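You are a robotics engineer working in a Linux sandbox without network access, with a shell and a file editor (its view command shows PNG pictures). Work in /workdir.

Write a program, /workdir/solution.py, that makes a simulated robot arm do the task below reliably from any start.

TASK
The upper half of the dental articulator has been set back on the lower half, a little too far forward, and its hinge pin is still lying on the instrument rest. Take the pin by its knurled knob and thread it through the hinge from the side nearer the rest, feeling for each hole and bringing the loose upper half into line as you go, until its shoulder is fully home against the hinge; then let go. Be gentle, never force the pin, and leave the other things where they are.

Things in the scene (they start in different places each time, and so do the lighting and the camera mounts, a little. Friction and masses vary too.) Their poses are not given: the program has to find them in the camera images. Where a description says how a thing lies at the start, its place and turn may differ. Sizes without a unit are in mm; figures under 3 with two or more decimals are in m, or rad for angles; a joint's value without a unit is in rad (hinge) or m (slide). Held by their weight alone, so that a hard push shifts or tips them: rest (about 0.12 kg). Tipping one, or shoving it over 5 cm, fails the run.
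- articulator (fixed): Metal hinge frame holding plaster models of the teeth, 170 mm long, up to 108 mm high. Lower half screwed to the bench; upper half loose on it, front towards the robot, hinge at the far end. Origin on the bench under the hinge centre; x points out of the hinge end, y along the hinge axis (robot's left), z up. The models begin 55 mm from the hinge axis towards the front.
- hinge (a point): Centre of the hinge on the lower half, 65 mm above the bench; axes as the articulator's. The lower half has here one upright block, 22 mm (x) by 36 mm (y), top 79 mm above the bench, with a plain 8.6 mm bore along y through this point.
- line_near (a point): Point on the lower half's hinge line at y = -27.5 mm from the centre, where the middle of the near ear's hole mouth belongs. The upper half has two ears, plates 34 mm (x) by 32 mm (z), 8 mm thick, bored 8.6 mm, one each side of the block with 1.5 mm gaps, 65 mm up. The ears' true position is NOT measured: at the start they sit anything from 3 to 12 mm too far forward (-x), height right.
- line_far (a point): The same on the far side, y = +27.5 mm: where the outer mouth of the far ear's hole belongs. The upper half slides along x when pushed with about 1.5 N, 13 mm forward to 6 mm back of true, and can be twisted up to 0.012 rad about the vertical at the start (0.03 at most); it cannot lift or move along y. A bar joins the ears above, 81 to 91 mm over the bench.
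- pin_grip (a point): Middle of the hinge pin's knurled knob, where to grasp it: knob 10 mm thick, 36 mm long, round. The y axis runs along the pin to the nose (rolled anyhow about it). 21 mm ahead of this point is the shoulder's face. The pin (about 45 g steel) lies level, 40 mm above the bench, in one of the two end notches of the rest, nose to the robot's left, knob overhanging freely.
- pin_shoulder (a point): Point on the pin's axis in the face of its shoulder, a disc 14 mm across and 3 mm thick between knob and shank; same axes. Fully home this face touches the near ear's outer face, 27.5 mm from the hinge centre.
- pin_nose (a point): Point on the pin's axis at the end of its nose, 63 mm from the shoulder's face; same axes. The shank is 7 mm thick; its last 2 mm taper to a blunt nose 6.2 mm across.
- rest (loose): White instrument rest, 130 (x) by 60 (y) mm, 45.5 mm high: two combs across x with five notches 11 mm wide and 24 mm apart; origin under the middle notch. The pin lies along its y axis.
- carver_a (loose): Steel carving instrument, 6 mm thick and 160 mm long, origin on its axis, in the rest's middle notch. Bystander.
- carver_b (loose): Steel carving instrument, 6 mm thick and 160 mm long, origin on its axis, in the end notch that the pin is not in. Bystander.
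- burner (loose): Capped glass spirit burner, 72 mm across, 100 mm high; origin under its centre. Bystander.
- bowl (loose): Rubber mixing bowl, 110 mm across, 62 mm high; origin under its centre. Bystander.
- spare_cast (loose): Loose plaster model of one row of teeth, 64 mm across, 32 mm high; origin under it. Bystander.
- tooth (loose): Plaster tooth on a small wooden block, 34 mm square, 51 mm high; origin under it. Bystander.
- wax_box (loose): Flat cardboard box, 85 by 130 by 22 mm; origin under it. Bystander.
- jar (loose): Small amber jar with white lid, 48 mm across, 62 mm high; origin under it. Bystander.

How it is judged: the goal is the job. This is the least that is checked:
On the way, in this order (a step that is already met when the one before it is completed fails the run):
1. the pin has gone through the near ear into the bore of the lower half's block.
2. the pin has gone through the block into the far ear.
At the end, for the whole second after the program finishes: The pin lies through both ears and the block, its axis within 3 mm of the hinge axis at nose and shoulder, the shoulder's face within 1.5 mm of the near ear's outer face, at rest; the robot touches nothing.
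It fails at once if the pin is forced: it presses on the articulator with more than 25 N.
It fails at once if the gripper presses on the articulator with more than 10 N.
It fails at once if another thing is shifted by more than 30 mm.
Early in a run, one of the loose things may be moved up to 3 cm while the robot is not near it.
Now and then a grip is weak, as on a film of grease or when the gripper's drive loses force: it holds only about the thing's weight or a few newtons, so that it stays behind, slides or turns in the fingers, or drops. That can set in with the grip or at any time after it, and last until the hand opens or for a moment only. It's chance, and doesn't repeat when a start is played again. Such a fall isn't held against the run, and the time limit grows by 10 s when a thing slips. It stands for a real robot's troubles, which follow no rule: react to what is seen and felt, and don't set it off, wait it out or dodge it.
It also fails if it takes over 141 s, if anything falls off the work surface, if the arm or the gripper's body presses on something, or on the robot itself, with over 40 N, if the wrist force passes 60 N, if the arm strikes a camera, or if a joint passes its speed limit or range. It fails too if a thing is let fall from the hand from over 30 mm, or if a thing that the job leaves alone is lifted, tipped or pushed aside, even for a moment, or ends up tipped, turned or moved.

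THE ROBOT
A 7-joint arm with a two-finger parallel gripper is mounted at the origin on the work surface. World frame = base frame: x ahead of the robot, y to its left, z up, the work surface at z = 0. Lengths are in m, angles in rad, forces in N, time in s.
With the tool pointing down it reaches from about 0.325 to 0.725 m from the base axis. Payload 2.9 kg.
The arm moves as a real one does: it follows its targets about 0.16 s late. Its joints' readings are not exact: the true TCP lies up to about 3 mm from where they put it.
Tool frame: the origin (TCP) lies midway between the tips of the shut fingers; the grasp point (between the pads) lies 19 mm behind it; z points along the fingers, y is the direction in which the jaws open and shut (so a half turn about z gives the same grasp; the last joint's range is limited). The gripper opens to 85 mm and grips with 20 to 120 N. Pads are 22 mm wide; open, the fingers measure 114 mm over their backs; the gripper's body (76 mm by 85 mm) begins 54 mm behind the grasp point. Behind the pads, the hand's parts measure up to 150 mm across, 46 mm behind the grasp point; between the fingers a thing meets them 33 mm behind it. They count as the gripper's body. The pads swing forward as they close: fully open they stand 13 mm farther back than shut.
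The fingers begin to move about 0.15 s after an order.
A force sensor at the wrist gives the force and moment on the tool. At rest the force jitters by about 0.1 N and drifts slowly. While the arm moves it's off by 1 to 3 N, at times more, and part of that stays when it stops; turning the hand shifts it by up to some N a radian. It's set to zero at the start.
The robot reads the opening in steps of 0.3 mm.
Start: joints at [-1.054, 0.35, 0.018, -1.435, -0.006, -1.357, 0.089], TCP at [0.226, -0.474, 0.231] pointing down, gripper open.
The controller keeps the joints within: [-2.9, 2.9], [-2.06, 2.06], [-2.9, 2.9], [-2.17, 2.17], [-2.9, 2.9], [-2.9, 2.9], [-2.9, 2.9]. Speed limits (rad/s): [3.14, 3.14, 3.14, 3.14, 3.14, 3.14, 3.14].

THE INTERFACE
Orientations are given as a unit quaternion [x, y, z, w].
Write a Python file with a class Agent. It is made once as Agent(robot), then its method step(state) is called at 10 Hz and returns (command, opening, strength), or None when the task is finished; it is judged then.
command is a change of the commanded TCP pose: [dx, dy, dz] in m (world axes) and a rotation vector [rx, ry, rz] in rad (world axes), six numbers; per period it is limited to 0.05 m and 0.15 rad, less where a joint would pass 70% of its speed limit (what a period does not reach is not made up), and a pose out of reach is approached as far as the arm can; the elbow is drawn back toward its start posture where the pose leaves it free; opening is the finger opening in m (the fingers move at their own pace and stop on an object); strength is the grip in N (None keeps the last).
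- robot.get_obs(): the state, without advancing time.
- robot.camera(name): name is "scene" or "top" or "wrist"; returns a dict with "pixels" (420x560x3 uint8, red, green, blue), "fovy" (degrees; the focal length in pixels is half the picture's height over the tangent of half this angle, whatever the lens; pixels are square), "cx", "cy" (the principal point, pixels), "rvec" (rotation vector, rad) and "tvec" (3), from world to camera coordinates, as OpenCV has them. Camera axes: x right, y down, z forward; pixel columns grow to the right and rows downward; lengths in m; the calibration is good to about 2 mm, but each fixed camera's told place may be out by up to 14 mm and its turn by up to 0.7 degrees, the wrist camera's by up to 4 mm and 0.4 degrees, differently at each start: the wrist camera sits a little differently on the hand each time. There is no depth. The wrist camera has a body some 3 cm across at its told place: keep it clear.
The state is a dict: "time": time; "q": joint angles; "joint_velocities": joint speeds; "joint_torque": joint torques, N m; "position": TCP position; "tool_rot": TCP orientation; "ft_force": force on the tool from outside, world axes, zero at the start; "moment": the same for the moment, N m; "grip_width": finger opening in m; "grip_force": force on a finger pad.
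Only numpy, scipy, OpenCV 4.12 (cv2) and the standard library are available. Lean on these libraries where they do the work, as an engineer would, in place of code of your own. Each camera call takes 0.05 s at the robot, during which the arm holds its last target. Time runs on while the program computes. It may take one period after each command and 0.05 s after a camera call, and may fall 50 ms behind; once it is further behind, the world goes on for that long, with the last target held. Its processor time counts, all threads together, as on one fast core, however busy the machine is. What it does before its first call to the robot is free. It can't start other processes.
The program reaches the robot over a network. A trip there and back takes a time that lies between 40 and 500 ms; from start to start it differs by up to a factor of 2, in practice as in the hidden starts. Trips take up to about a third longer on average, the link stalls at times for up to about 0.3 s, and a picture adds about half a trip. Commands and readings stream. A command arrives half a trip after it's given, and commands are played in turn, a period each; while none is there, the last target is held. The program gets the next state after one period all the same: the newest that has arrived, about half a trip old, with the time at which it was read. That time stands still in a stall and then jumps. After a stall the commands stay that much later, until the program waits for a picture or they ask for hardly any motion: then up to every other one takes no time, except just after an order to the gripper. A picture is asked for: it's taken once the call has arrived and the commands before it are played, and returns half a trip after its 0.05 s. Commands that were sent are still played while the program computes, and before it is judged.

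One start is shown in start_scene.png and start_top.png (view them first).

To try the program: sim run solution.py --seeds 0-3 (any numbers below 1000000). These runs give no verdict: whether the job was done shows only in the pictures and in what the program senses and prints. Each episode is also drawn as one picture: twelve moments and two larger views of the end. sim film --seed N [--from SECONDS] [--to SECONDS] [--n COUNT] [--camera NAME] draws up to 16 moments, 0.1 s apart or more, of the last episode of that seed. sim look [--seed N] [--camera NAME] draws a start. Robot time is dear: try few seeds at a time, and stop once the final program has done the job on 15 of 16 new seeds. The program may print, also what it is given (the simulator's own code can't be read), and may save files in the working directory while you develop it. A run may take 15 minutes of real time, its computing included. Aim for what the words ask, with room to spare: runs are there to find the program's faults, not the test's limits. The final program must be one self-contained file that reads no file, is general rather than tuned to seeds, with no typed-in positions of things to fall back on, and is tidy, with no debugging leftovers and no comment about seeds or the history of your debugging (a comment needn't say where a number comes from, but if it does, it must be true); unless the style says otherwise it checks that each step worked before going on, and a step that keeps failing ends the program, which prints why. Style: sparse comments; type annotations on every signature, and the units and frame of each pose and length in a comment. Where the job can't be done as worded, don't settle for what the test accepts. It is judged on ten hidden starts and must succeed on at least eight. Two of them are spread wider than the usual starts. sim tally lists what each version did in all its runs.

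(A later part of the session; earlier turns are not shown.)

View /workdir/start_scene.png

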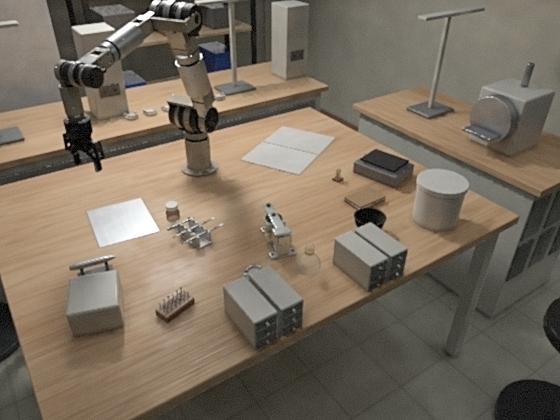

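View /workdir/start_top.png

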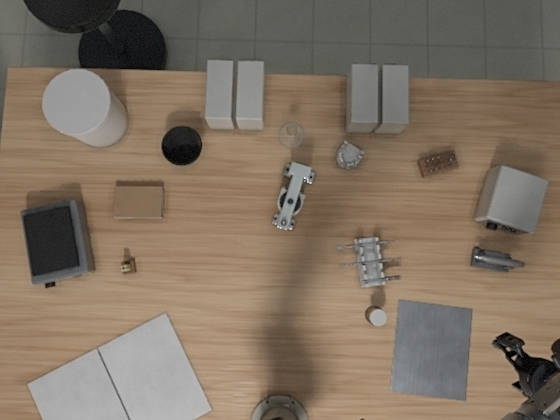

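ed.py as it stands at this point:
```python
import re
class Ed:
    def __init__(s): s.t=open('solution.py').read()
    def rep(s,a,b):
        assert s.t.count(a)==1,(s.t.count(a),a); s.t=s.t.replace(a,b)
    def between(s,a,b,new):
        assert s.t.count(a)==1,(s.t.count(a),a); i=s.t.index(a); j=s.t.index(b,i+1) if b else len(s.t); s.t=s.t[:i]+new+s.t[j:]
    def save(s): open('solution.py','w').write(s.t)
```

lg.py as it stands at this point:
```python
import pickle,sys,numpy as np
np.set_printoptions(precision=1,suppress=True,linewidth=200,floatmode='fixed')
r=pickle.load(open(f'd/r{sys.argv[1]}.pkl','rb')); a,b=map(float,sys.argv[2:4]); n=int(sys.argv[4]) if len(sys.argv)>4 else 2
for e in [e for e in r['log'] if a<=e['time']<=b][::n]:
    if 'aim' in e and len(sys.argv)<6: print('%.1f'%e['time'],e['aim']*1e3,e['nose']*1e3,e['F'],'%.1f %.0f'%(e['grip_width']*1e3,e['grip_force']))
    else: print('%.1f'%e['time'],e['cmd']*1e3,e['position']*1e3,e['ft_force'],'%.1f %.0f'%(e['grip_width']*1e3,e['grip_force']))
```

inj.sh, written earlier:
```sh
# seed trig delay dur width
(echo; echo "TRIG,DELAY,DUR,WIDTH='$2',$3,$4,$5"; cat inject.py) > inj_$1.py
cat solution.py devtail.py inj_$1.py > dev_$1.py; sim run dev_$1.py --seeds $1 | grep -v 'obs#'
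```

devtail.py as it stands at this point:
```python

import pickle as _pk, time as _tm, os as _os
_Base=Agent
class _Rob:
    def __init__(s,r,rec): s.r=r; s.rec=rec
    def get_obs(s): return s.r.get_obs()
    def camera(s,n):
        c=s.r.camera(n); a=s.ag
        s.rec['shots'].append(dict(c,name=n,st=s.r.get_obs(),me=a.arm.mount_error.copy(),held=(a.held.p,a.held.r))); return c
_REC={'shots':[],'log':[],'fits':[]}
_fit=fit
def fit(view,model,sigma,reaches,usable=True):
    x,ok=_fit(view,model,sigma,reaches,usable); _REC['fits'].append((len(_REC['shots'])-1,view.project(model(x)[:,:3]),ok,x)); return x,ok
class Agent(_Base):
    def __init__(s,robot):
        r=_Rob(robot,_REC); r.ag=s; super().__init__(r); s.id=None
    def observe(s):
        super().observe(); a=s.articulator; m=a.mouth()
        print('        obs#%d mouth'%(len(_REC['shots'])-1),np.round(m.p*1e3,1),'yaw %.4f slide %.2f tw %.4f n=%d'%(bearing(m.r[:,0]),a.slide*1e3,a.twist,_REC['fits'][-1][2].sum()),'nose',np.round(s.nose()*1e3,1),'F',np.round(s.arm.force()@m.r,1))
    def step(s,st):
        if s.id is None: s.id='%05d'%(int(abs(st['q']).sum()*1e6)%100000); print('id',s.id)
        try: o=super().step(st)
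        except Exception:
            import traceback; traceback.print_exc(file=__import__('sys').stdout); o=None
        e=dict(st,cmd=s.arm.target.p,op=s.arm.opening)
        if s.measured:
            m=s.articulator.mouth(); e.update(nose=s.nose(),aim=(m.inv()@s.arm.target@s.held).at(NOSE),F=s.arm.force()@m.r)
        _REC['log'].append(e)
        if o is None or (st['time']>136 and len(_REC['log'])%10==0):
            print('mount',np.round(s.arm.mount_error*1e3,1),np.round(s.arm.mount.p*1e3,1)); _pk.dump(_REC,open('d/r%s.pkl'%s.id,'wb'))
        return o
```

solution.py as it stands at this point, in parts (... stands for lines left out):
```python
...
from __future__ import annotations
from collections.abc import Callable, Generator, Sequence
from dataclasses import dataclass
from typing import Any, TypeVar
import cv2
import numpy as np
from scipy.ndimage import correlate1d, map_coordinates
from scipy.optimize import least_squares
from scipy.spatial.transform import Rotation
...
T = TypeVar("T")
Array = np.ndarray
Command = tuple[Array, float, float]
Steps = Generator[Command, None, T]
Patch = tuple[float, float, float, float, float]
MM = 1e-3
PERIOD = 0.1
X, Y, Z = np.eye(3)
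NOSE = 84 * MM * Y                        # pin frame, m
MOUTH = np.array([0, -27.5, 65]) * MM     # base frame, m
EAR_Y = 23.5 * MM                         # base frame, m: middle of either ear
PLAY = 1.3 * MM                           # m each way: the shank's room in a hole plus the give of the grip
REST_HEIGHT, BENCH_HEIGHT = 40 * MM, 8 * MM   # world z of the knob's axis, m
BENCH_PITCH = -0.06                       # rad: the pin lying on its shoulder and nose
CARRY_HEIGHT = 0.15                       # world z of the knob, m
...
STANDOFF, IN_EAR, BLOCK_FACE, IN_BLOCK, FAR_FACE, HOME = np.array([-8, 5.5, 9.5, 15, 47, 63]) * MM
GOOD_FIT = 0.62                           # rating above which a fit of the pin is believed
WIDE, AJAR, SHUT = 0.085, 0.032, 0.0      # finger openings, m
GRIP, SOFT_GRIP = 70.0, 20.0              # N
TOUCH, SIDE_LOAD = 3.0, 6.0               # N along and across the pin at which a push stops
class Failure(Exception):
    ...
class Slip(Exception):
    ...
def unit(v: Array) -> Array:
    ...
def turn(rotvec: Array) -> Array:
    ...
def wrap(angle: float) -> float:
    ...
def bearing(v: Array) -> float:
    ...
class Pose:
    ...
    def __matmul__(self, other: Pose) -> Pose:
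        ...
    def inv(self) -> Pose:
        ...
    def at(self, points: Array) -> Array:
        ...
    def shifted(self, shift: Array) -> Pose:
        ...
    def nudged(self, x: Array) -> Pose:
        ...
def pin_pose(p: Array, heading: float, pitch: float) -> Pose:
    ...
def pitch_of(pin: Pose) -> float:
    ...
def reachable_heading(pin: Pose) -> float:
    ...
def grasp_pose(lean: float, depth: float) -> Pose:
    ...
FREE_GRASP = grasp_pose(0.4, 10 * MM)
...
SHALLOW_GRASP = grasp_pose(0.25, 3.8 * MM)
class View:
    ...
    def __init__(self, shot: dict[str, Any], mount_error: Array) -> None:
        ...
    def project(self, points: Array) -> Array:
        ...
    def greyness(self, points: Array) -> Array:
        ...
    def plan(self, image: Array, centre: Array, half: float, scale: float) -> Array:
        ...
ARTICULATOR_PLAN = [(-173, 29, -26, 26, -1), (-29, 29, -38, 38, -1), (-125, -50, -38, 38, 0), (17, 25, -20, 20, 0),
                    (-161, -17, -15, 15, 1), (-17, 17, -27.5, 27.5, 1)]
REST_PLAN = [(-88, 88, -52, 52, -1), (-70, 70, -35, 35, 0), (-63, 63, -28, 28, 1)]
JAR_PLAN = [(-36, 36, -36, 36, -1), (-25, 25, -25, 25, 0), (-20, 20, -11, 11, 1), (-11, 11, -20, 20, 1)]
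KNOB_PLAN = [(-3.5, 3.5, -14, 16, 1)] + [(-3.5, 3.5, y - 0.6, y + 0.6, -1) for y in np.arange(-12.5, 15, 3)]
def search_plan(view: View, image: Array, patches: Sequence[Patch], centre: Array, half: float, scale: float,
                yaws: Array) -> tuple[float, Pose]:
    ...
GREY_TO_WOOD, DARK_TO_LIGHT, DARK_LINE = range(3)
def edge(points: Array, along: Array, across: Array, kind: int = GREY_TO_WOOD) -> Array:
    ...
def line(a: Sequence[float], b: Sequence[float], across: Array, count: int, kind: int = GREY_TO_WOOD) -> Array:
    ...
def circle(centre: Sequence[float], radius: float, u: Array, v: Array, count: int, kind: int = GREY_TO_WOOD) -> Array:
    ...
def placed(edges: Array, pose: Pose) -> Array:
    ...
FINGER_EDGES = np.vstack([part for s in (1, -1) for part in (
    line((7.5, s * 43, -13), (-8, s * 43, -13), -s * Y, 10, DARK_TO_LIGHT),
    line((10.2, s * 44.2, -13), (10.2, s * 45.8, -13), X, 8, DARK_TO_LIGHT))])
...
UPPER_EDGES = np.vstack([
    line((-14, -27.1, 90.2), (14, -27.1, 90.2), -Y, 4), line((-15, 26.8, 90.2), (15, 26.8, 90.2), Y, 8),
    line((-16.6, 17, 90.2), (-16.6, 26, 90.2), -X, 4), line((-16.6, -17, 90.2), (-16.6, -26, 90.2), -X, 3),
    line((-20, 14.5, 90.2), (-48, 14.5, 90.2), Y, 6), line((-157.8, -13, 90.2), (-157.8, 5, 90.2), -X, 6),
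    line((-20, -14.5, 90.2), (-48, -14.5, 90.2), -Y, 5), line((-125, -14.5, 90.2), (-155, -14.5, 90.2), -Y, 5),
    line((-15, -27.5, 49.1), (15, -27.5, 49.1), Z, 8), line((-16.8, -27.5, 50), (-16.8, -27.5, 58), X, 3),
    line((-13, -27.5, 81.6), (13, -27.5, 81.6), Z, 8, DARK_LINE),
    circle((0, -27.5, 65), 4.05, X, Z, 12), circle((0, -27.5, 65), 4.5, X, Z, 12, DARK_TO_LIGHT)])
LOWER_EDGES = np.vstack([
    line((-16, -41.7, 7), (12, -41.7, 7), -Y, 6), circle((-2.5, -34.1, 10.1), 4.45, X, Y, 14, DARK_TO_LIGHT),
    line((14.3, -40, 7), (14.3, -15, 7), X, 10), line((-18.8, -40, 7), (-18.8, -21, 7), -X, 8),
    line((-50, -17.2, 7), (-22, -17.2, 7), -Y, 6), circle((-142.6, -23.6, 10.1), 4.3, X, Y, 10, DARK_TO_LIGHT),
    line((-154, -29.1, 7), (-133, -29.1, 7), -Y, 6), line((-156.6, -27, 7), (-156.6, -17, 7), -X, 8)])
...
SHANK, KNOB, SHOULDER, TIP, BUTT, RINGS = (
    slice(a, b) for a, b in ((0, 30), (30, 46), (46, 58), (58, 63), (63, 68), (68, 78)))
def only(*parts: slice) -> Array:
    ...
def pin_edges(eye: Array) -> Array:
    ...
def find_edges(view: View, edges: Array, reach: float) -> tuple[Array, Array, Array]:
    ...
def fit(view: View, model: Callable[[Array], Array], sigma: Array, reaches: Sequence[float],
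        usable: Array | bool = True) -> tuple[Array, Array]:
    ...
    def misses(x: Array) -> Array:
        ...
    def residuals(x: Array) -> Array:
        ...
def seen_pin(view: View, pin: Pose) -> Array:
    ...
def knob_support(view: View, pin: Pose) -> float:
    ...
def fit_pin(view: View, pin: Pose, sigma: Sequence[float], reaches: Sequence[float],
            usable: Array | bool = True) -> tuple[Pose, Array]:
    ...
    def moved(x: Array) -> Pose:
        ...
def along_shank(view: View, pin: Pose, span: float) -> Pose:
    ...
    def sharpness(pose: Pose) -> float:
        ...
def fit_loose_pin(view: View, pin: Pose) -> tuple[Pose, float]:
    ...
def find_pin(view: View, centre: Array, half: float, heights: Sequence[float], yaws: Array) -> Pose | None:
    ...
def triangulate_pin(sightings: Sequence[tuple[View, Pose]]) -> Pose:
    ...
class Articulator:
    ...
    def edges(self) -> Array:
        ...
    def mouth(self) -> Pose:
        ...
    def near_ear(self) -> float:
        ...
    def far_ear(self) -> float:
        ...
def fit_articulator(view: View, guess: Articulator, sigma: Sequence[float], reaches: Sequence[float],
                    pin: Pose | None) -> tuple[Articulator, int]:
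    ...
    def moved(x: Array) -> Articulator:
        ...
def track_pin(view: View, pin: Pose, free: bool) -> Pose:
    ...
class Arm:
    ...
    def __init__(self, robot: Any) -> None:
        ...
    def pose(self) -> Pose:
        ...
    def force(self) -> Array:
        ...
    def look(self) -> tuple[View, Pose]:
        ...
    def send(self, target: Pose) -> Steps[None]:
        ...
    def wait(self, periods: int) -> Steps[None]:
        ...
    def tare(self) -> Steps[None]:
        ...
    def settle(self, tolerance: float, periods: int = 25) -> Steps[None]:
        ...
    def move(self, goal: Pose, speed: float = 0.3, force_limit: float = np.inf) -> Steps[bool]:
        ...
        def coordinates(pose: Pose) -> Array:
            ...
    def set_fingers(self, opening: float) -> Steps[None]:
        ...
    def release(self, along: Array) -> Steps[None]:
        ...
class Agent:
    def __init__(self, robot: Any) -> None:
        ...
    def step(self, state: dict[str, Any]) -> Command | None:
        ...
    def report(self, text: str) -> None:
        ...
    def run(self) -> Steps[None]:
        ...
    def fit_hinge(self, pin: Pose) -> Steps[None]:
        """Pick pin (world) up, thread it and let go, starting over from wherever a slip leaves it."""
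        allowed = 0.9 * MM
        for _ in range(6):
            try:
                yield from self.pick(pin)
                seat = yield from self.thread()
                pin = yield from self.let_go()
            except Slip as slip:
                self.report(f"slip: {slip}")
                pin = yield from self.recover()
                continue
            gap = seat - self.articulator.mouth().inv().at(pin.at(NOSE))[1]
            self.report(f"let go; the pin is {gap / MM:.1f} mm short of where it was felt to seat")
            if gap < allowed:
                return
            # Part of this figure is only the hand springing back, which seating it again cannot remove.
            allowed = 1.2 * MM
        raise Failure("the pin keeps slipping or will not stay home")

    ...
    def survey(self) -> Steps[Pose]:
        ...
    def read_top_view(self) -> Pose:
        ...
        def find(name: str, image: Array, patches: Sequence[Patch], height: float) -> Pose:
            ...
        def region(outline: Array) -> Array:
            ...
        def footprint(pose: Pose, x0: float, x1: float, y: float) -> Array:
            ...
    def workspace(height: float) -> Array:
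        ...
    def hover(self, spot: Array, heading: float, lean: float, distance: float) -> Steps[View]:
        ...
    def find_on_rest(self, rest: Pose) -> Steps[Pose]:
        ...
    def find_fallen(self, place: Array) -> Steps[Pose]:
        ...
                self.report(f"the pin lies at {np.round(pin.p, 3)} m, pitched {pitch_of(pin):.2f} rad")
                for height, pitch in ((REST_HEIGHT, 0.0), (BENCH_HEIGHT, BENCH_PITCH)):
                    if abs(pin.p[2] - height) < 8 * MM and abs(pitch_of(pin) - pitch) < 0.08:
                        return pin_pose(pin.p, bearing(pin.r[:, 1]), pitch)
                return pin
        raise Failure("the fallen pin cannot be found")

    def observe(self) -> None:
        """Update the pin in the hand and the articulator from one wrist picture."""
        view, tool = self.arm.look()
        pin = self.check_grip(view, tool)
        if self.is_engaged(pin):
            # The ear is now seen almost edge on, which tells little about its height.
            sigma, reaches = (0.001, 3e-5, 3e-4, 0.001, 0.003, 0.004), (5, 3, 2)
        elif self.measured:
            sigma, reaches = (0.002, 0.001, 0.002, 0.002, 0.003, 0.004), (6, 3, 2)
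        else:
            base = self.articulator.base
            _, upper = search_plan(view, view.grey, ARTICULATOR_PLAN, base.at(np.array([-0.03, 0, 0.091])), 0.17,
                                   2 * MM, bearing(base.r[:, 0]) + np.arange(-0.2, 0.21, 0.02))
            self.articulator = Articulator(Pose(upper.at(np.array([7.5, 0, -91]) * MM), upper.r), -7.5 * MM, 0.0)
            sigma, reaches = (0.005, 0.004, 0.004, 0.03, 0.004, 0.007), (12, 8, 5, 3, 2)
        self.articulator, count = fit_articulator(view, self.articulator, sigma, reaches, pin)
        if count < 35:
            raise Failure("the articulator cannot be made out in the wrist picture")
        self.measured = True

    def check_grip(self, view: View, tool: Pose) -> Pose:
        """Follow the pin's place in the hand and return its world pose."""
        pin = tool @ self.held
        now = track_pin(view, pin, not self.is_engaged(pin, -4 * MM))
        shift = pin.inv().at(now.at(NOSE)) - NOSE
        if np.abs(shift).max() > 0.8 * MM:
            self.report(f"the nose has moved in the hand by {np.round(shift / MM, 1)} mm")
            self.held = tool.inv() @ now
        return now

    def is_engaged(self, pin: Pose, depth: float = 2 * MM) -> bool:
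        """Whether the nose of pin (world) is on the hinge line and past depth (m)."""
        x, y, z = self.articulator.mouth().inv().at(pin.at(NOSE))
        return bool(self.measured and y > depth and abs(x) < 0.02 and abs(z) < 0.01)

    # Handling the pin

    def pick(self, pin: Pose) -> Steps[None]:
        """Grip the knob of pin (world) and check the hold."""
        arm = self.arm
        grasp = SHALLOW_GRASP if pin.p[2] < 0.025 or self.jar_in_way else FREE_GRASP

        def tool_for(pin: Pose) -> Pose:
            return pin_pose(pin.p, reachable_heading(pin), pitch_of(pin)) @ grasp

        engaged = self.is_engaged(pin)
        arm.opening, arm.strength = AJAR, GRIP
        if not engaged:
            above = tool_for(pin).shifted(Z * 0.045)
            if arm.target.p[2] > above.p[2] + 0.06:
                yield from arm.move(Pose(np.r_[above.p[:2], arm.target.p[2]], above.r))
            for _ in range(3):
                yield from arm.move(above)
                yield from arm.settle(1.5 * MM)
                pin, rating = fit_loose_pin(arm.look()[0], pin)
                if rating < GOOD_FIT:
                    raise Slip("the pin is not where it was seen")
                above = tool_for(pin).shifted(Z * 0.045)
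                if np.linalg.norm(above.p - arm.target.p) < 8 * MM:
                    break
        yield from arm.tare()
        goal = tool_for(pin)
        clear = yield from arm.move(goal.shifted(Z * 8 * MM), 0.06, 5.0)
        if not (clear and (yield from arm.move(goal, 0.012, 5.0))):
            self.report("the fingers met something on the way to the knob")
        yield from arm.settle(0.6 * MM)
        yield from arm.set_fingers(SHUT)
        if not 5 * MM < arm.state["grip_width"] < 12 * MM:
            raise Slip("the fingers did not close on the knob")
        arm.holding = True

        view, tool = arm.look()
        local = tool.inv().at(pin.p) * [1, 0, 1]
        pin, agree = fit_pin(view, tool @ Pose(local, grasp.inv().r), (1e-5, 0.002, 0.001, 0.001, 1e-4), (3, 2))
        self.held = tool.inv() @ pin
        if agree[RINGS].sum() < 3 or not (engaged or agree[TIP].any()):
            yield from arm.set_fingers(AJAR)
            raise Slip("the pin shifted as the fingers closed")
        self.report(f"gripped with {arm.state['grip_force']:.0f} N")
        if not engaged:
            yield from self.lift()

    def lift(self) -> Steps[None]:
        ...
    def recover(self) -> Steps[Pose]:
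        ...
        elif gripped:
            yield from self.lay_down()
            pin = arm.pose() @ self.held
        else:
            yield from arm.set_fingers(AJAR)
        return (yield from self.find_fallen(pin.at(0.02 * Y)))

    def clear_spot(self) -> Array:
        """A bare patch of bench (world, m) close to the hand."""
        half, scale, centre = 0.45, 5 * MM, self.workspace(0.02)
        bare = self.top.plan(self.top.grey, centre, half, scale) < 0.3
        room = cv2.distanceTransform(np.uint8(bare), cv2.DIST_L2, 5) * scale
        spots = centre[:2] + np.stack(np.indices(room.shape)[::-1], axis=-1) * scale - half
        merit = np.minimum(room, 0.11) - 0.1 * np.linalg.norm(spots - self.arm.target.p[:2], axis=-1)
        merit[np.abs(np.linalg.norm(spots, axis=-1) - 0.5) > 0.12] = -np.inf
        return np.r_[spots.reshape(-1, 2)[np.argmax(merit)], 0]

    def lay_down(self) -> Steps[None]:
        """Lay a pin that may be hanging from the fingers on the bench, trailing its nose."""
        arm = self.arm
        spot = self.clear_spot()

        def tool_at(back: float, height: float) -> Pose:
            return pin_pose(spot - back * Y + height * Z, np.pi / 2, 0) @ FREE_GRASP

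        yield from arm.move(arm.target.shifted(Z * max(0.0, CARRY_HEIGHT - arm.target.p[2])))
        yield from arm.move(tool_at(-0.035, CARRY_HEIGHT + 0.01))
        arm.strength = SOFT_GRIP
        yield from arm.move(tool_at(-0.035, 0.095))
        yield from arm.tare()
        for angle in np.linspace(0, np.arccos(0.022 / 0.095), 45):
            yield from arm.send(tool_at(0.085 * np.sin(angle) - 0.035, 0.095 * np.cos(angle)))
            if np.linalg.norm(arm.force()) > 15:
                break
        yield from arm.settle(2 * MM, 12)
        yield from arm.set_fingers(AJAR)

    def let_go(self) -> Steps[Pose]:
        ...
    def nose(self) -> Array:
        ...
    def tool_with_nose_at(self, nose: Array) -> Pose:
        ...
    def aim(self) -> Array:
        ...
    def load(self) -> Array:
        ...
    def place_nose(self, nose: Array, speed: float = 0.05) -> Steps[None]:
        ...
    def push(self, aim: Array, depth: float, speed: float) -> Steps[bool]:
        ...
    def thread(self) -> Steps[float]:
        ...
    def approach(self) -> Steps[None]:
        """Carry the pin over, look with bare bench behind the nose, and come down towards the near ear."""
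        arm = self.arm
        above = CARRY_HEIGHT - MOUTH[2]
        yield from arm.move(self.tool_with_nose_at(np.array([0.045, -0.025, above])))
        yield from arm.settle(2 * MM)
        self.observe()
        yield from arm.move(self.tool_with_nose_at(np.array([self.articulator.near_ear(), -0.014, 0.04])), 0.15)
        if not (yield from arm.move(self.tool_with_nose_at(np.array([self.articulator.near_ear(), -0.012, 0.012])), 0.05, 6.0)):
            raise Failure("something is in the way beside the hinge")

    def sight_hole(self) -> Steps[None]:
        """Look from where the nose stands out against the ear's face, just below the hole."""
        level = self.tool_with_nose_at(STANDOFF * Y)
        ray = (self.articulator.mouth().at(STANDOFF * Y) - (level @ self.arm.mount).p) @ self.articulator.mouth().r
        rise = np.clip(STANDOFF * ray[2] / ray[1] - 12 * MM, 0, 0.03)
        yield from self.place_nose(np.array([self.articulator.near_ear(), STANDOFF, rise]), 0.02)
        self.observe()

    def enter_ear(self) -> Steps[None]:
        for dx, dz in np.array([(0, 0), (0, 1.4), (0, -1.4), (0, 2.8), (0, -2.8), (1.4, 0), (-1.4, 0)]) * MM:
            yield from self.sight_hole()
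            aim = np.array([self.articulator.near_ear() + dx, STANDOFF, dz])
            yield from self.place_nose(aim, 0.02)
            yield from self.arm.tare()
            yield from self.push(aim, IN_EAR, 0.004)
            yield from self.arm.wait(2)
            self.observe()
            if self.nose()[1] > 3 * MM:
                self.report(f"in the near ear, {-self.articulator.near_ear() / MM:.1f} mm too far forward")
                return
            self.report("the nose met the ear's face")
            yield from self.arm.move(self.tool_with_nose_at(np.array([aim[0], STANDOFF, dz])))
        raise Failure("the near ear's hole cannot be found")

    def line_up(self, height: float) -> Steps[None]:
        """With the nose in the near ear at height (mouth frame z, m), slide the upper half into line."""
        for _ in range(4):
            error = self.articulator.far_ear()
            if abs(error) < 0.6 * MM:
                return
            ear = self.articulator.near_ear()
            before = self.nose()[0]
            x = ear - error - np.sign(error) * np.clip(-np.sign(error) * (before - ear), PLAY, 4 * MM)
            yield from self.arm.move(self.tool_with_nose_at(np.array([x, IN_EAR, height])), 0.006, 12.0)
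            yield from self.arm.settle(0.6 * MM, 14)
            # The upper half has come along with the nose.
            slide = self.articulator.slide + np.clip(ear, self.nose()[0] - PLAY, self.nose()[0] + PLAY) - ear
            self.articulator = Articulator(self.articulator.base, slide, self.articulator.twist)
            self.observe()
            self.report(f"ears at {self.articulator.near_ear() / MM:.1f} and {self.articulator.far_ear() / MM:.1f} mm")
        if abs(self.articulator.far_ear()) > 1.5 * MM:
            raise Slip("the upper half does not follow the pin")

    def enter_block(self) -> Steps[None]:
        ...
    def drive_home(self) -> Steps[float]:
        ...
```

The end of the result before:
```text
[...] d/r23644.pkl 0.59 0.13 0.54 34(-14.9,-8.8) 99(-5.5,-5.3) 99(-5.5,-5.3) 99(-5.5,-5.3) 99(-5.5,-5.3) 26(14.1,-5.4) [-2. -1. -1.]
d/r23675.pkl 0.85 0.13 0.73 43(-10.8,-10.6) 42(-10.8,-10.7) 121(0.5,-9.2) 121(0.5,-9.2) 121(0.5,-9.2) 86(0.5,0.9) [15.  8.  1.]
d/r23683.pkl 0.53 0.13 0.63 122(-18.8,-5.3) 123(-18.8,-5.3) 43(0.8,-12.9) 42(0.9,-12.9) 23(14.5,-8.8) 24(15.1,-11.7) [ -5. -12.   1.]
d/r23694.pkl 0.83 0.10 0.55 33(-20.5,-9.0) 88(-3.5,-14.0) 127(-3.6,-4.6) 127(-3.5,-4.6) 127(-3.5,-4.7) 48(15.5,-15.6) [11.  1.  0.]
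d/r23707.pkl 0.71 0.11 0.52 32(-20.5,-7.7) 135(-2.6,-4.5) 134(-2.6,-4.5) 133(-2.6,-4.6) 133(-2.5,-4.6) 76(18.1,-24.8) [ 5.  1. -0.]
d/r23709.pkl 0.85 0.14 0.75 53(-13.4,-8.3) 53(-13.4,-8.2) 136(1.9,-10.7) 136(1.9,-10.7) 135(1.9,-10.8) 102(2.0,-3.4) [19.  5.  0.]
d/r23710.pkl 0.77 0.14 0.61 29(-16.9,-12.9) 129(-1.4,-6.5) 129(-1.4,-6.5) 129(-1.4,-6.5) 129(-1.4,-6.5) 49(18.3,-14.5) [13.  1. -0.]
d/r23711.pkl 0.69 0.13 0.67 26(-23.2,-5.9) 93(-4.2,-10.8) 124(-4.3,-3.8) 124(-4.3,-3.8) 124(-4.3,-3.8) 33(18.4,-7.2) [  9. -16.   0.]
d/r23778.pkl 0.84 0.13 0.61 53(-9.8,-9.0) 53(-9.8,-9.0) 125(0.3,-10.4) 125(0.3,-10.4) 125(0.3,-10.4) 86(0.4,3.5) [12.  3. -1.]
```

```bash
cd /workdir && cat > p.py <<'E'
from ed import Ed
e=Ed()
e.between('    def observe(self)','    def check_grip','''    def locate(self) -> bool:
        """Find the articulator afresh in a wrist picture from above; False if it is not clear enough."""
        view, tool = self.arm.look()
        pin = self.check_grip(view, tool)
        base = self.articulator.base
        _, upper = search_plan(view, view.grey, ARTICULATOR_PLAN, base.at(np.array([-0.03, 0, 0.091])), 0.17, 2 * MM,
                               bearing(base.r[:, 0]) + np.arange(-0.2, 0.21, 0.02))
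        # The template is vague along the arm, so the edges are fitted from several places on it.
        guesses = [Articulator(Pose(upper.at(np.array([x, 0, -91]) * MM), upper.r), -7.5 * MM, 0.0)
                   for x in range(-18, 19, 6)]
        sigma = (0.005, 0.004, 0.004, 0.03, 0.004, 0.007)
        best, count = max((fit_articulator(view, guess, sigma, (12, 8, 5, 3, 2), pin) for guess in guesses),
                          key=lambda hit: hit[1])
        if count < 75:
            return False
        self.articulator, self.measured = best, True
        return True

    def observe(self) -> None:
        """Update the pin in the hand and the articulator from one wrist picture."""
        view, tool = self.arm.look()
        pin = self.check_grip(view, tool)
        if self.is_engaged(pin):
            # The ear is now seen almost edge on, which tells little about its height.
            sigma, reaches = (0.001, 3e-5, 3e-4, 0.001, 0.003, 0.004), (5, 3, 2)
        else:
            sigma, reaches = (0.002, 0.001, 0.002, 0.002, 0.003, 0.004), (6, 3, 2)
        self.articulator, count = fit_articulator(view, self.articulator, sigma, reaches, pin)
        if count < 35:
            raise Failure("the articulator cannot be made out in the wrist picture")

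''')
e.between('        above = CARRY_HEIGHT - MOUTH[2]','    def sight_hole','''        for x, y in ((0.045, -0.025), (0.03, -0.045), (0.04, 0.0)):
            yield from arm.move(self.tool_with_nose_at(np.array([x, y, CARRY_HEIGHT - MOUTH[2]])))
            yield from arm.settle(2 * MM)
            if self.locate():
                break
        else:
            raise Failure("the articulator cannot be found in the wrist picture")
        ear = self.articulator.near_ear()
        yield from arm.move(self.tool_with_nose_at(np.array([ear, -0.014, 0.04])), 0.15)
        if not (yield from arm.move(self.tool_with_nose_at(np.array([ear, -0.012, 0.012])), 0.05, 6.0)):
            raise Failure("something is in the way beside the hinge")

''')
e.save()
E
python3 p.py; python3 - <<'E'
t=open('/workdir/devtail.py').read()
t=t.replace("    def step(s,st):","""    def locate(s):
        o=super().locate(); print('        locate#%d'%(len(_REC['shots'])-1),o,[int(f[2].sum()) for f in _REC['fits'][-7:]],np.round(s.articulator.mouth().p*1e3,1),'slide %.2f'%(s.articulator.slide*1e3)); return o
    def step(s,st):""",1)
t=t.replace("""s.id='%05d'%(int(abs(st['q']).sum()*1e6)%100000)""","""s.id='%05d'%(int.from_bytes(_os.urandom(4),'big')%100000)""")
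open('/workdir/devtail.py','w').write(t)
E
(sh inj.sh 13 gripped 3.5 60 0.00994 > o13.txt 2>&1 &  sh inj.sh 15 'in the near' 0.3 60 0.009985 > o15.txt 2>&1 & sh inj.sh 16 gripped 2.6 60 0.016 > o16.txt 2>&1 & wait); cat o13.txt o15.txt o16.txt
```

```text
seed 13: stopped at 161.01 s: out of time (161.01 s, 14.94 s of it while the program computed)
  peaks (forces smoothed over 0.04 s; joint_speed as a share of its limit): {'wrist_N': 6.1, 'joint_speed': 0.48}
  printed:
    id 79906
      15.1 s  gripped with 69 N
      22.9 s  slip: the knob is not where it was gripped
       inject off 31.8333 0.009801 0.0
      81.7 s  the pin lies at [ 0.479 -0.298  0.009] m, pitched -0.07 rad
      90.3 s  gripped with 2 N
      92.6 s  the nose has moved in the hand by [ 0.2  0.5 -5.6] mm
      95.4 s  slip: the pin stayed behind
     113.7 s  the pin lies at [ 0.48  -0.299  0.009] m, pitched -0.08 rad
     122.2 s  gripped with 7 N
     124.5 s  the nose has moved in the hand by [ 0.4 -0.3 -6.7] mm
     127.4 s  slip: the pin stayed behind
    mount [-2.2 -1.1  1.7  0.  -0.  -0.1] [  67.8    9.9 -143.2]
     146.4 s  the pin lies at [ 0.48  -0.298  0.008] m, pitched -0.07 rad
    mount [-2.2 -1.1  1.7  0.  -0.  -0.1] [  67.8    9.9 -143.2]
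     154.3 s  gripped with 70 N
    mount [-2.2 -1.1  1.7  0.  -0.  -0.1] [  67.8    9.9 -143.2]
seed 13 drawn, picture: /workdir/pics/film_27_13.png
1 run
seed 15: ran (117.44 s, 3.48 s of it while the program computed)
  peaks (forces smoothed over 0.04 s; joint_speed as a share of its limit): {'wrist_N': 6.41, 'joint_speed': 0.34}
  printed:
    id 44356
      18.2 s  gripped with 68 N
            locate#6 True [24, 24, 94, 128, 128, 117, 45] [576.7 204.2  65.6] slide -3.96
      39.9 s  in the near ear, 3.7 mm too far forward
      43.2 s  ears at -1.8 and -1.9 mm
      45.4 s  ears at 0.3 and 0.2 mm
      51.6 s  slip: the knob is not where it was gripped
       inject off 52.025 0.010098000000000001 0.0
      65.5 s  the pin lies at [0.549 0.107 0.011] m, pitched -0.04 rad
      73.8 s  gripped with 69 N
            locate#19 True [84, 84, 124, 124, 70, 38, 36] [576.9 204.3  65. ] slide -0.36
      94.3 s  in the near ear, 0.4 mm too far forward
      99.1 s  in the block
     110.8 s  stopped with the nose 62.7 mm in
     113.7 s  let go; the pin is 0.4 mm short of where it was felt to seat
     115.6 s  done: the pin is home
    mount [ 3.5 -0.6  2.7  0.   0.   0.1] [  67.8    9.9 -143.2]
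seed 15 drawn, picture: /workdir/pics/film_28_15.png
1 run
seed 16: ran (83.08 s, 12.86 s of it while the program computed)
  peaks (forces smoothed over 0.04 s; joint_speed as a share of its limit): {'wrist_N': 2.06, 'joint_speed': 0.56}
  printed:
    id 58010
      18.0 s  gripped with 68 N
      26.4 s  slip: the knob is not where it was gripped
       inject off 35.5417 0.016038 0.0
      80.0 s  giving up: the fallen pin cannot be found
    mount [ 0.3 -3.2  1.4  0.  -0.  -3.7] [  67.9    9.9 -143.2]
seed 16 drawn, picture: /workdir/pics/film_26_16.png
1 run
```

```bash
cd /workdir && python3 lg.py 79906 17 36 4 w; python3 lg.py 79906 84 97 3 w; python3 - <<'E'
import pickle
r=pickle.load(open('/workdir/d/r79906.pkl','rb'))
print([(i,round(s['st']['time'],1)) for i,s in enumerate(r['shots'])])
E
```

View /workdir/pics/film_27_13.png

```text
17.4 [ 502.8 -252.4   43.4] [ 502.9 -252.3   38.9] [ 0.7 -0.0 -0.8] 7.1 69
17.9 [ 502.8 -252.4   74.0] [ 502.9 -252.3   38.9] [ 0.7 -0.2 -0.7] 7.1 69
18.2 [ 502.8 -252.4  115.1] [ 502.9 -252.2   50.3] [ 0.5 -0.3 -1.0] 7.1 69
18.6 [ 502.8 -252.4  139.4] [ 503.5 -251.7   84.8] [ 0.9 -0.6 -0.7] 7.1 69
19.0 [ 509.5 -241.8  140.5] [ 503.0 -252.3  121.9] [ 0.8 -0.7 -0.7] 7.1 69
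19.4 [ 537.1 -198.2  140.5] [ 502.9 -252.4  139.2] [ 0.5  0.1 -0.5] 9.8 1
19.8 [ 578.3 -133.1  140.5] [ 510.1 -239.8  140.5] [ 0.4 -0.4 -0.0] 9.8 0
20.2 [621.2 -65.5 140.5] [ 546.0 -185.6  143.6] [ 0.7 -0.0  0.2] 9.8 0
20.6 [653.1 -15.0 140.5] [ 589.0 -117.6  140.7] [ 1.1 -0.4 -0.7] 9.8 0
21.0 [664.9   3.6 140.5] [628.5 -54.4 140.4] [ 0.9 -0.4 -0.3] 9.8 0
21.5 [664.9   3.6 140.5] [657.5  -7.8 140.3] [ 0.9  0.1 -0.6] 9.8 0
21.9 [664.9   3.6 140.5] [665.0   4.1 140.6] [ 0.8 -0.2 -0.1] 9.8 0
23.1 [664.9   3.6 144.2] [665.0   3.7 140.4] [ 1.0 -0.0  0.0] 9.8 0
23.5 [664.9   3.6 150.0] [665.0   3.6 140.4] [ 0.9 -0.1  0.0] 9.8 0
23.9 [652.4   9.2 150.2] [664.7   3.8 142.6] [ 0.5 -0.4 -0.3] 9.8 0
24.3 [627.5  20.3 150.6] [664.7   3.8 148.0] [ 0.7 -0.1 -0.2] 9.8 0
24.7 [615.0  25.9 150.8] [654.6   7.8 151.1] [ 0.8 -0.9 -0.1] 9.8 0
25.1 [615.0  25.9 136.8] [628.9  19.1 150.7] [ 0.7 -0.3  0.2] 9.8 0
25.5 [615.0  25.9 106.8] [615.9  27.0 150.8] [ 0.6 -0.7 -0.1] 9.8 0
25.9 [615.0  25.9  86.7] [615.7  26.2 141.3] [ 0.6 -0.2  0.1] 9.8 0
26.3 [615.0  25.9  85.8] [615.2  26.0 110.5] [ 0.7 -0.3  0.1] 9.8 0
26.7 [615.0  18.2  85.4] [615.1  26.0  88.6] [ 0.6 -0.4 -0.3] 9.8 0
27.1 [615.0   7.9  83.6] [615.1  26.0  85.8] [ 0.6 -0.0  0.0] 9.8 0
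27.5 [615.0  -2.0  80.5] [613.3  20.4  83.6] [ 0.5 -0.2 -0.2] 9.8 0
27.9 [615.0 -11.5  76.1] [614.9   9.4  83.6] [ 0.8  0.3 -0.1] 9.8 0
28.3 [615.0 -20.5  70.4] [615.1  -1.4  80.6] [ 0.7 -0.2 -0.2] 9.8 0
28.7 [615.0 -28.8  63.5] [615.1 -10.7  76.3] [ 0.8 -0.6 -0.3] 9.8 0
29.1 [615.0 -36.3  55.6] [614.8 -18.6  71.3] [ 0.7 -0.6 -0.1] 9.8 0
29.5 [615.0 -42.9  46.7] [614.9 -27.6  64.3] [ 0.8 -0.4 -0.2] 9.8 0
29.9 [615.0 -48.4  36.9] [615.1 -35.5  56.2] [ 0.5 -0.1  0.1] 9.8 0
30.3 [615.0 -52.9  26.5] [615.2 -42.1  47.6] [ 0.6 -0.3 -0.0] 9.8 0
30.7 [615.0 -56.2  15.6] [615.4 -47.8  38.1] [ 0.7 -0.6 -0.1] 9.8 0
31.1 [615.0 -56.8  12.8] [616.1 -52.8  27.8] [ 0.6 -0.1  0.2] 9.8 0
31.5 [615.0 -56.8  12.8] [616.0 -56.2  16.8] [ 0.7 -0.2 -0.4] 9.8 0
31.9 [615.0 -56.8  12.8] [615.2 -57.2  12.9] [ 0.8 -0.2 -0.0] 9.8 0
32.3 [615.0 -56.8  12.8] [614.9 -57.5  12.7] [ 1.1 -0.2  0.1] 9.8 0
32.7 [615.0 -56.8  12.8] [615.1 -56.8  12.7] [ 1.0 -0.2  0.2] 32.1 0
33.1 [615.0 -56.8  30.0] [615.0 -56.8  12.7] [ 0.9 -0.1 -0.0] 32.1 0
33.5 [615.0 -56.8  71.4] [615.1 -56.8  12.7] [ 1.0 -0.2 -0.0] 41.6 0
33.9 [615.0 -56.8 112.8] [613.4 -56.4  33.7] [ 0.7  0.4 -0.0] 84.9 0
34.3 [615.0 -56.8 130.0] [615.0 -57.2  79.5] [ 0.4 -0.9  0.2] 84.9 0
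34.7 [611.6 -68.9 126.9] [615.2 -56.9 117.3] [ 0.4 -0.1 -0.0] 84.9 0
35.1 [606.0 -88.4 121.9] [615.1 -56.8 129.4] [ 0.8  0.1 -0.3] 84.9 0
35.5 [605.1 -91.8 121.0] [611.6 -72.9 127.1] [0.4 0.4 0.6] 84.9 0
35.9 [605.1 -91.8 121.0] [606.2 -87.5 121.8] [ 0.7 -0.1 -0.4] 84.9 0
84.0 [ 480.5 -296.4   50.4] [ 481.6 -296.0   49.3] [ 0.1  0.2 -0.1] 32.1 0
84.3 [ 480.5 -296.4   50.4] [ 481.5 -296.4   49.3] [ 0.3  0.3 -0.1] 32.1 0
85.5 [ 480.5 -296.4   50.4] [ 480.7 -296.3   50.3] [0.3 0.4 0.0] 32.1 0
85.8 [ 480.5 -296.4   47.2] [ 480.7 -296.3   50.3] [ 0.4  0.4 -0.1] 32.1 0
86.1 [ 480.6 -296.5   33.4] [ 480.8 -296.3   50.3] [ 0.3  0.4 -0.0] 32.1 0
86.4 [ 480.7 -296.6   17.6] [ 480.1 -296.1   49.6] [ 0.2  0.4 -0.0] 32.1 0
86.7 [ 480.7 -296.7   10.7] [ 481.5 -296.6   42.9] [-0.2  0.2  0.0] 32.1 0
87.0 [ 480.7 -296.7    9.3] [ 480.8 -296.5   23.9] [0.5 0.7 0.1] 32.1 0
87.2 [ 480.7 -296.7    6.1] [ 480.8 -296.6   13.5] [ 0.4  0.3 -0.1] 32.1 0
87.5 [ 480.7 -296.7    3.4] [ 480.9 -296.6   10.4] [0.3 0.3 0.3] 32.1 0
87.9 [ 480.7 -296.7    2.7] [ 480.9 -296.6    7.4] [ 0.5  0.2 -0.0] 32.1 0
88.2 [ 480.7 -296.7    2.7] [ 480.8 -296.6    4.7] [0.7 0.3 0.2] 32.1 0
88.5 [ 480.7 -296.7    2.7] [ 480.8 -296.6    2.9] [0.5 0.4 0.0] 32.1 0
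88.8 [ 480.7 -296.7    2.7] [ 480.8 -296.6    2.6] [0.4 0.3 0.0] 32.1 0
89.1 [ 480.7 -296.7    2.7] [ 480.7 -296.6    2.4] [0.4 0.4 0.1] 32.1 0
89.4 [ 480.7 -296.7    2.7] [ 480.7 -296.6    2.2] [0.1 0.7 1.0] 7.7 41
90.4 [ 480.7 -296.7    4.2] [ 480.5 -296.5    1.8] [ 0.3  0.4 -0.0] 9.8 2
90.7 [ 480.7 -296.7    9.2] [ 480.5 -296.5    1.8] [0.4 0.4 0.0] 9.8 2
91.0 [ 480.7 -296.7   10.7] [ 481.1 -296.8    3.4] [ 0.2  0.4 -0.2] 9.8 2
91.3 [ 480.7 -296.7   10.7] [ 480.2 -296.4    6.3] [ 0.5  0.2 -0.3] 5.9 70
91.6 [ 480.7 -296.7   10.7] [ 479.1 -295.9    9.2] [ 0.1  0.4 -0.7] 5.9 69
91.9 [ 480.7 -296.7   10.2] [ 480.5 -296.6   10.5] [ 0.1  0.3 -0.5] 5.9 69
93.0 [ 480.7 -296.7    5.5] [ 480.9 -296.6   10.7] [ 0.3  0.3 -0.4] 5.9 69
93.3 [ 480.7 -296.7    3.7] [ 480.9 -296.6   10.7] [ 0.3  0.3 -0.6] 5.9 69
93.6 [ 480.7 -296.7    3.7] [ 482.3 -297.3   10.7] [ 0.5  0.4 -1.0] 5.9 69
93.8 [ 480.7 -296.7    3.7] [ 483.1 -297.4    6.5] [ 0.7  0.3 -0.1] 5.9 69
94.2 [ 480.7 -296.7    3.7] [ 482.3 -297.1    5.0] [ 1.1 -0.0  5.1] 5.9 70
94.5 [ 480.7 -296.7    3.7] [ 482.3 -297.1    4.9] [ 1.7 -0.2  5.7] 5.9 70
94.8 [ 480.7 -296.7    3.7] [ 482.4 -297.1    4.9] [ 1.5 -0.4  5.8] 5.9 70
95.1 [ 480.7 -296.7    3.7] [ 482.3 -297.0    4.8] [ 0.9 -0.3  5.6] 6.5 58
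95.4 [ 480.7 -296.7    3.7] [ 480.7 -296.4    3.2] [ 0.3  0.4 -0.1] 32.1 0
95.7 [ 480.7 -296.7   14.4] [ 480.5 -296.6    3.1] [ 0.2  0.5 -0.2] 32.1 0
96.0 [ 480.7 -296.7   42.7] [ 480.4 -296.7    3.2] [ 0.2  0.5 -0.2] 32.1 0
96.3 [ 480.7 -296.7   79.2] [ 478.1 -295.7    4.5] [ 0.4  0.3 -0.0] 57.6 0
96.6 [ 480.7 -296.7  111.5] [ 479.8 -296.4   28.6] [ 0.4  0.9 -0.7] 84.9 0
96.9 [ 480.7 -296.7  128.8] [ 480.8 -296.7   62.6] [ 0.3 -0.1 -0.3] 84.9 0
[(0, 0.5), (1, 1.3), (2, 7.3), (3, 10.2), (4, 15.1), (5, 17.4), (6, 22.9), (7, 37.1), (8, 41.4), (9, 46.1), (10, 51.1), (11, 56.2), (12, 61.4), (13, 66.8), (14, 71.4), (15, 78.5), (16, 81.7), (17, 85.3), (18, 90.3), (19, 92.6), (20, 103.3), (21, 110.9), (22, 113.7), (23, 117.3), (24, 122.2), (25, 124.5), (26, 135.4), (27, 143.2), (28, 146.4), (29, 149.5), (30, 154.3), (31, 156.7)]
```

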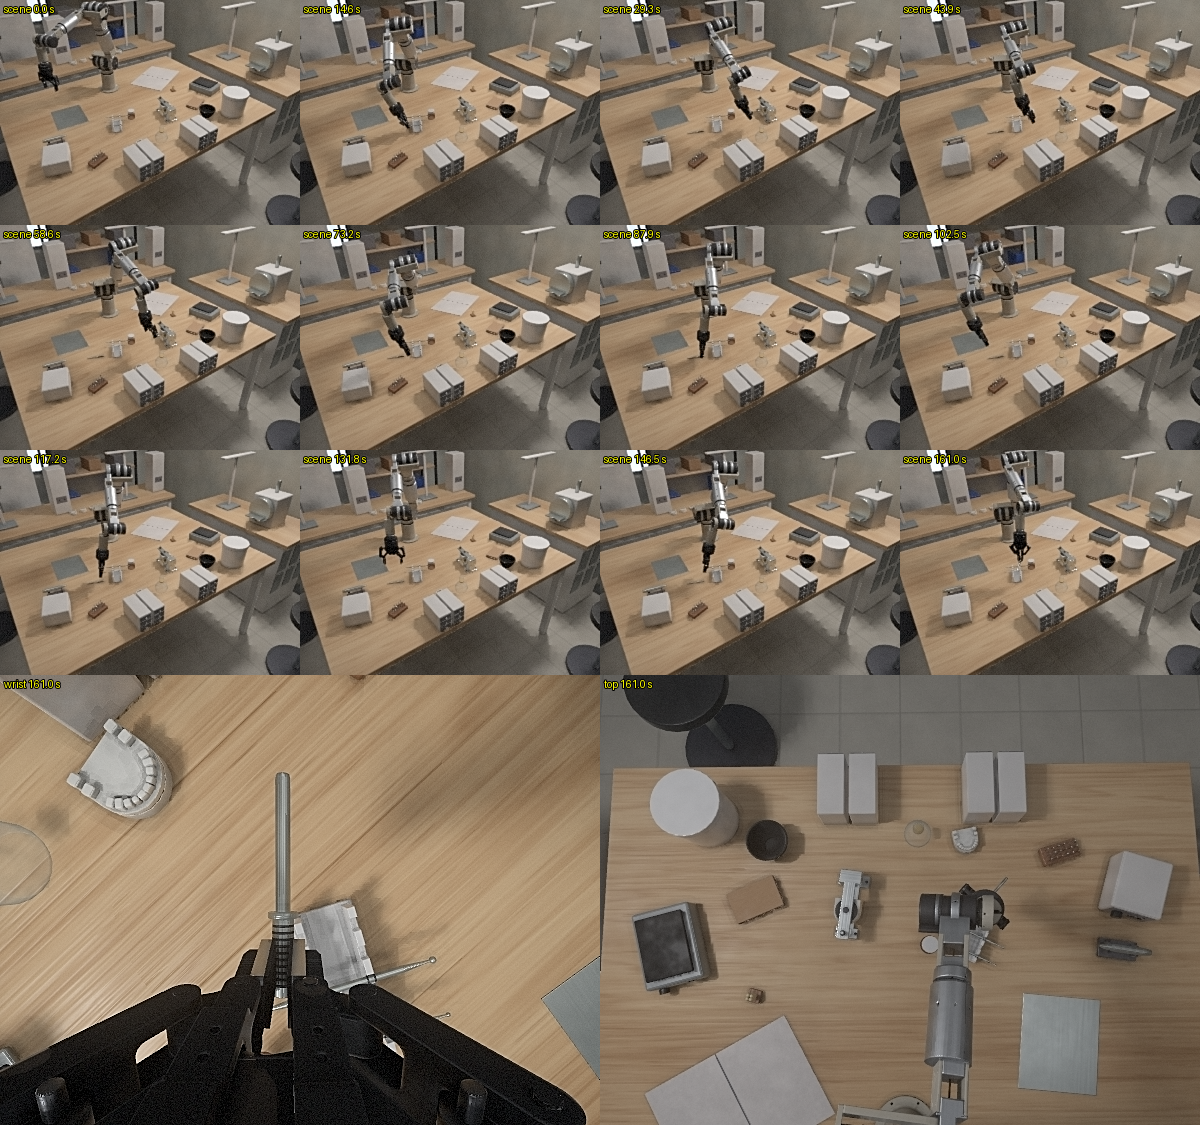

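```bash
cd /workdir && cat > p.py <<'E'
from ed import Ed
e=Ed()
e.rep('''        for _ in range(6):
            try:
                yield from self.pick(pin)
''','''        for _ in range(8):
            try:
                if not self.is_engaged(pin):
                    pin = yield from self.go_above(pin)
                if not (yield from self.pick(pin)):
                    continue
''')
e.between('    def pick(self','    def clear_spot','''    def grasp_for(self, pin: Pose) -> Pose:
        """The tool in the pin frame with which to take pin (world)."""
        return SHALLOW_GRASP if pin.p[2] < 0.025 or self.jar_in_way else FREE_GRASP

    def tool_on(self, pin: Pose) -> Pose:
        """The tool (world) around the knob of pin (world)."""
        return pin_pose(pin.p, reachable_heading(pin), pitch_of(pin)) @ self.grasp_for(pin)

    def go_above(self, pin: Pose) -> Steps[Pose]:
        """Bring the hand over the knob of pin (world) and return the pin as seen from there."""
        arm = self.arm
        arm.opening = AJAR
        above = self.tool_on(pin).shifted(Z * 0.045)
        if arm.target.p[2] > above.p[2] + 0.06:
            yield from arm.move(Pose(np.r_[above.p[:2], arm.target.p[2]], above.r))
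        for _ in range(3):
            yield from arm.move(above)
            yield from arm.settle(1.5 * MM)
            pin, rating = fit_loose_pin(arm.look()[0], pin)
            if rating < GOOD_FIT:
                raise Slip("the pin is not where it was seen")
            above = self.tool_on(pin).shifted(Z * 0.045)
            if np.linalg.norm(above.p - arm.target.p) < 8 * MM:
                break
        return pin

    def pick(self, pin: Pose) -> Steps[bool]:
        """Grip pin (world) and lift it if it lies free. False if the hold was poor and the pin was left there."""
        arm = self.arm
        engaged, grasp, goal = self.is_engaged(pin), self.grasp_for(pin), self.tool_on(pin)
        arm.strength = GRIP
        yield from arm.tare()
        clear = yield from arm.move(goal.shifted(Z * 8 * MM), 0.06, 5.0)
        if not (clear and (yield from arm.move(goal, 0.012, 5.0))):
            self.report("the fingers met something on the way to the knob")
        yield from arm.settle(0.6 * MM)
        yield from arm.set_fingers(SHUT)
        if not 5 * MM < arm.state["grip_width"] < 12 * MM:
            raise Slip("the fingers did not close on the knob")

        view, tool = arm.look()
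        local = tool.inv().at(pin.p) * [1, 0, 1]
        pin, agree = fit_pin(view, tool @ Pose(local, grasp.inv().r), (1e-5, 0.002, 0.001, 0.001, 1e-4), (3, 2))
        self.held = tool.inv() @ pin
        if agree[RINGS].sum() < 3 or not (engaged or agree[TIP].any()):
            raise Slip("the pin shifted as the fingers closed")
        self.report(f"gripped with {arm.state['grip_force']:.0f} N")
        arm.holding = arm.state["grip_force"] > SOFT_GRIP
        if arm.holding and (engaged or (yield from self.lift())):
            return True
        self.report("the hold is poor: gripping again")
        yield from arm.set_fingers(AJAR)
        return False

    def lift(self) -> Steps[bool]:
        """Raise the pin a little and, if it comes along, to carrying height; otherwise put it back."""
        arm = self.arm
        start, held = arm.target, self.held
        try:
            yield from arm.move(start.shifted(Z * 8 * MM))
            yield from arm.settle(2 * MM)
            self.check_grip(*arm.look())
            if np.linalg.norm(self.held.at(NOSE) - held.at(NOSE)) > 2.5 * MM:
                raise Slip("the pin stayed behind")
        except Slip as slip:
            self.report(f"slip: {slip}")
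            arm.holding, self.held = False, held
            if arm.state["grip_width"] > 3 * MM:
                yield from arm.move(start.shifted(Z * 2 * MM), force_limit=4.0)
                yield from arm.settle(MM, 8)
            return False
        yield from arm.move(arm.target.shifted(Z * (CARRY_HEIGHT - (arm.target @ self.held).p[2])), 0.2)
        return True

    def recover(self) -> Steps[Pose]:
        """Get the pin out of the hand safely and find it again (world)."""
        arm = self.arm
        arm.holding = arm.holding and arm.state["grip_width"] > 3 * MM
        try:
            if self.is_engaged(arm.pose() @ self.held):
                if arm.holding and self.nose()[1] < BLOCK_FACE:
                    # The ear only holds the pin by itself when the nose is right through.
                    yield from self.push(np.array([self.articulator.near_ear(), 0, 0]), BLOCK_FACE + 3 * MM, 0.004)
                return (yield from self.let_go())
            if arm.holding:
                yield from self.lay_down()
        except Slip as slip:
            self.report(f"slip: {slip}")
        place = (arm.pose() @ self.held).at(0.02 * Y)
        yield from arm.set_fingers(AJAR)
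        return (yield from self.find_fallen(place))

''')
e.rep('''        yield from arm.settle(2 * MM, 12)
        yield from arm.set_fingers(AJAR)

    def let_go''','''        yield from arm.settle(2 * MM, 12)

    def let_go''')
e.rep('"""Lay a pin that may be hanging from the fingers on the bench, trailing its nose."""','"""Lower a pin that may be hanging from the fingers to the bench, trailing its nose."""')
e.save()
E
python3 p.py
(sh inj.sh 18 gripped 4.5 0.35 0.00993 > o18.txt 2>&1 &  sh inj.sh 19 gripped 4.0 60 0.0099 > o19.txt 2>&1 & sh inj.sh 16 gripped 2.6 0.5 0.016 > o16.txt 2>&1 & wait); cat o18.txt o19.txt o16.txt
```

```text
seed 18: ran (105.02 s, 2.75 s of it while the program computed)
  peaks (forces smoothed over 0.04 s; joint_speed as a share of its limit): {'wrist_N': 15.82, 'joint_speed': 0.46}
  printed:
    id 59658
      15.8 s  gripped with 69 N
       inject off 20.7083 0.007128000000000001 68.52898478507996
      23.6 s  slip: the pin has turned in the fingers
      46.9 s  the pin lies at [ 0.616 -0.009  0.007] m, pitched -0.06 rad
      54.9 s  gripped with 69 N
            locate#13 True [29, 29, 125, 125, 125, 114, 32] [624.5 141.3  65.1] slide -6.77
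      76.6 s  in the near ear, 6.5 mm too far forward
      80.0 s  ears at 0.1 and -0.4 mm
      86.1 s  in the block
      98.4 s  stopped with the nose 63.1 mm in
     101.3 s  let go; the pin is 0.6 mm short of where it was felt to seat
     103.2 s  done: the pin is home
    mount [-1.  -3.4  2.2  0.  -0.  -4.8] [  67.8    9.9 -143.2]
seed 18 drawn, picture: /workdir/pics/film_31_18.png
1 run
seed 19: ran (94.98 s, 2.74 s of it while the program computed)
  peaks (forces smoothed over 0.04 s; joint_speed as a share of its limit): {'wrist_N': 5.84, 'joint_speed': 0.36}
  printed:
    id 36678
      14.6 s  gripped with 69 N
      22.0 s  slip: the pin has turned in the fingers
       inject off 31.075 0.009801 1.1602375656366348
      41.8 s  the pin lies at [ 0.615 -0.015  0.009] m, pitched -0.05 rad
      48.8 s  gripped with 70 N
            locate#13 True [21, 23, 70, 115, 115, 115, 104] [680.2 138.   65.6] slide -11.03
      67.4 s  in the near ear, 10.9 mm too far forward
      71.7 s  ears at 0.6 and 0.1 mm
      77.2 s  in the block
      88.9 s  stopped with the nose 63.2 mm in
      91.5 s  let go; the pin is 0.0 mm short of where it was felt to seat
      93.3 s  done: the pin is home
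    mount [ 1.7 -1.4 -0.1  0.   0.  -4.3] [  67.9    9.9 -143.2]
seed 19 drawn, picture: /workdir/pics/film_29_19.png
1 run
seed 16: ran (133.21 s, 12.83 s of it while the program computed)
  peaks (forces smoothed over 0.04 s; joint_speed as a share of its limit): {'wrist_N': 14.81, 'joint_speed': 0.69}
  printed:
    id 20304
      18.0 s  gripped with 68 N
       inject off 21.2417 0.007128000000000001 68.42279076576233
      22.0 s  slip: the pin has dropped
      36.6 s  the pin lies at [ 0.564 -0.49   0.011] m, pitched -0.15 rad
      41.1 s  slip: the pin is not where it was seen
     130.3 s  giving up: the fallen pin cannot be found
    mount [ 0.3 -3.2  1.4  0.  -0.  -3.7] [  67.9    9.9 -143.2]
seed 16 drawn, picture: /workdir/pics/film_30_16.png
1 run
```

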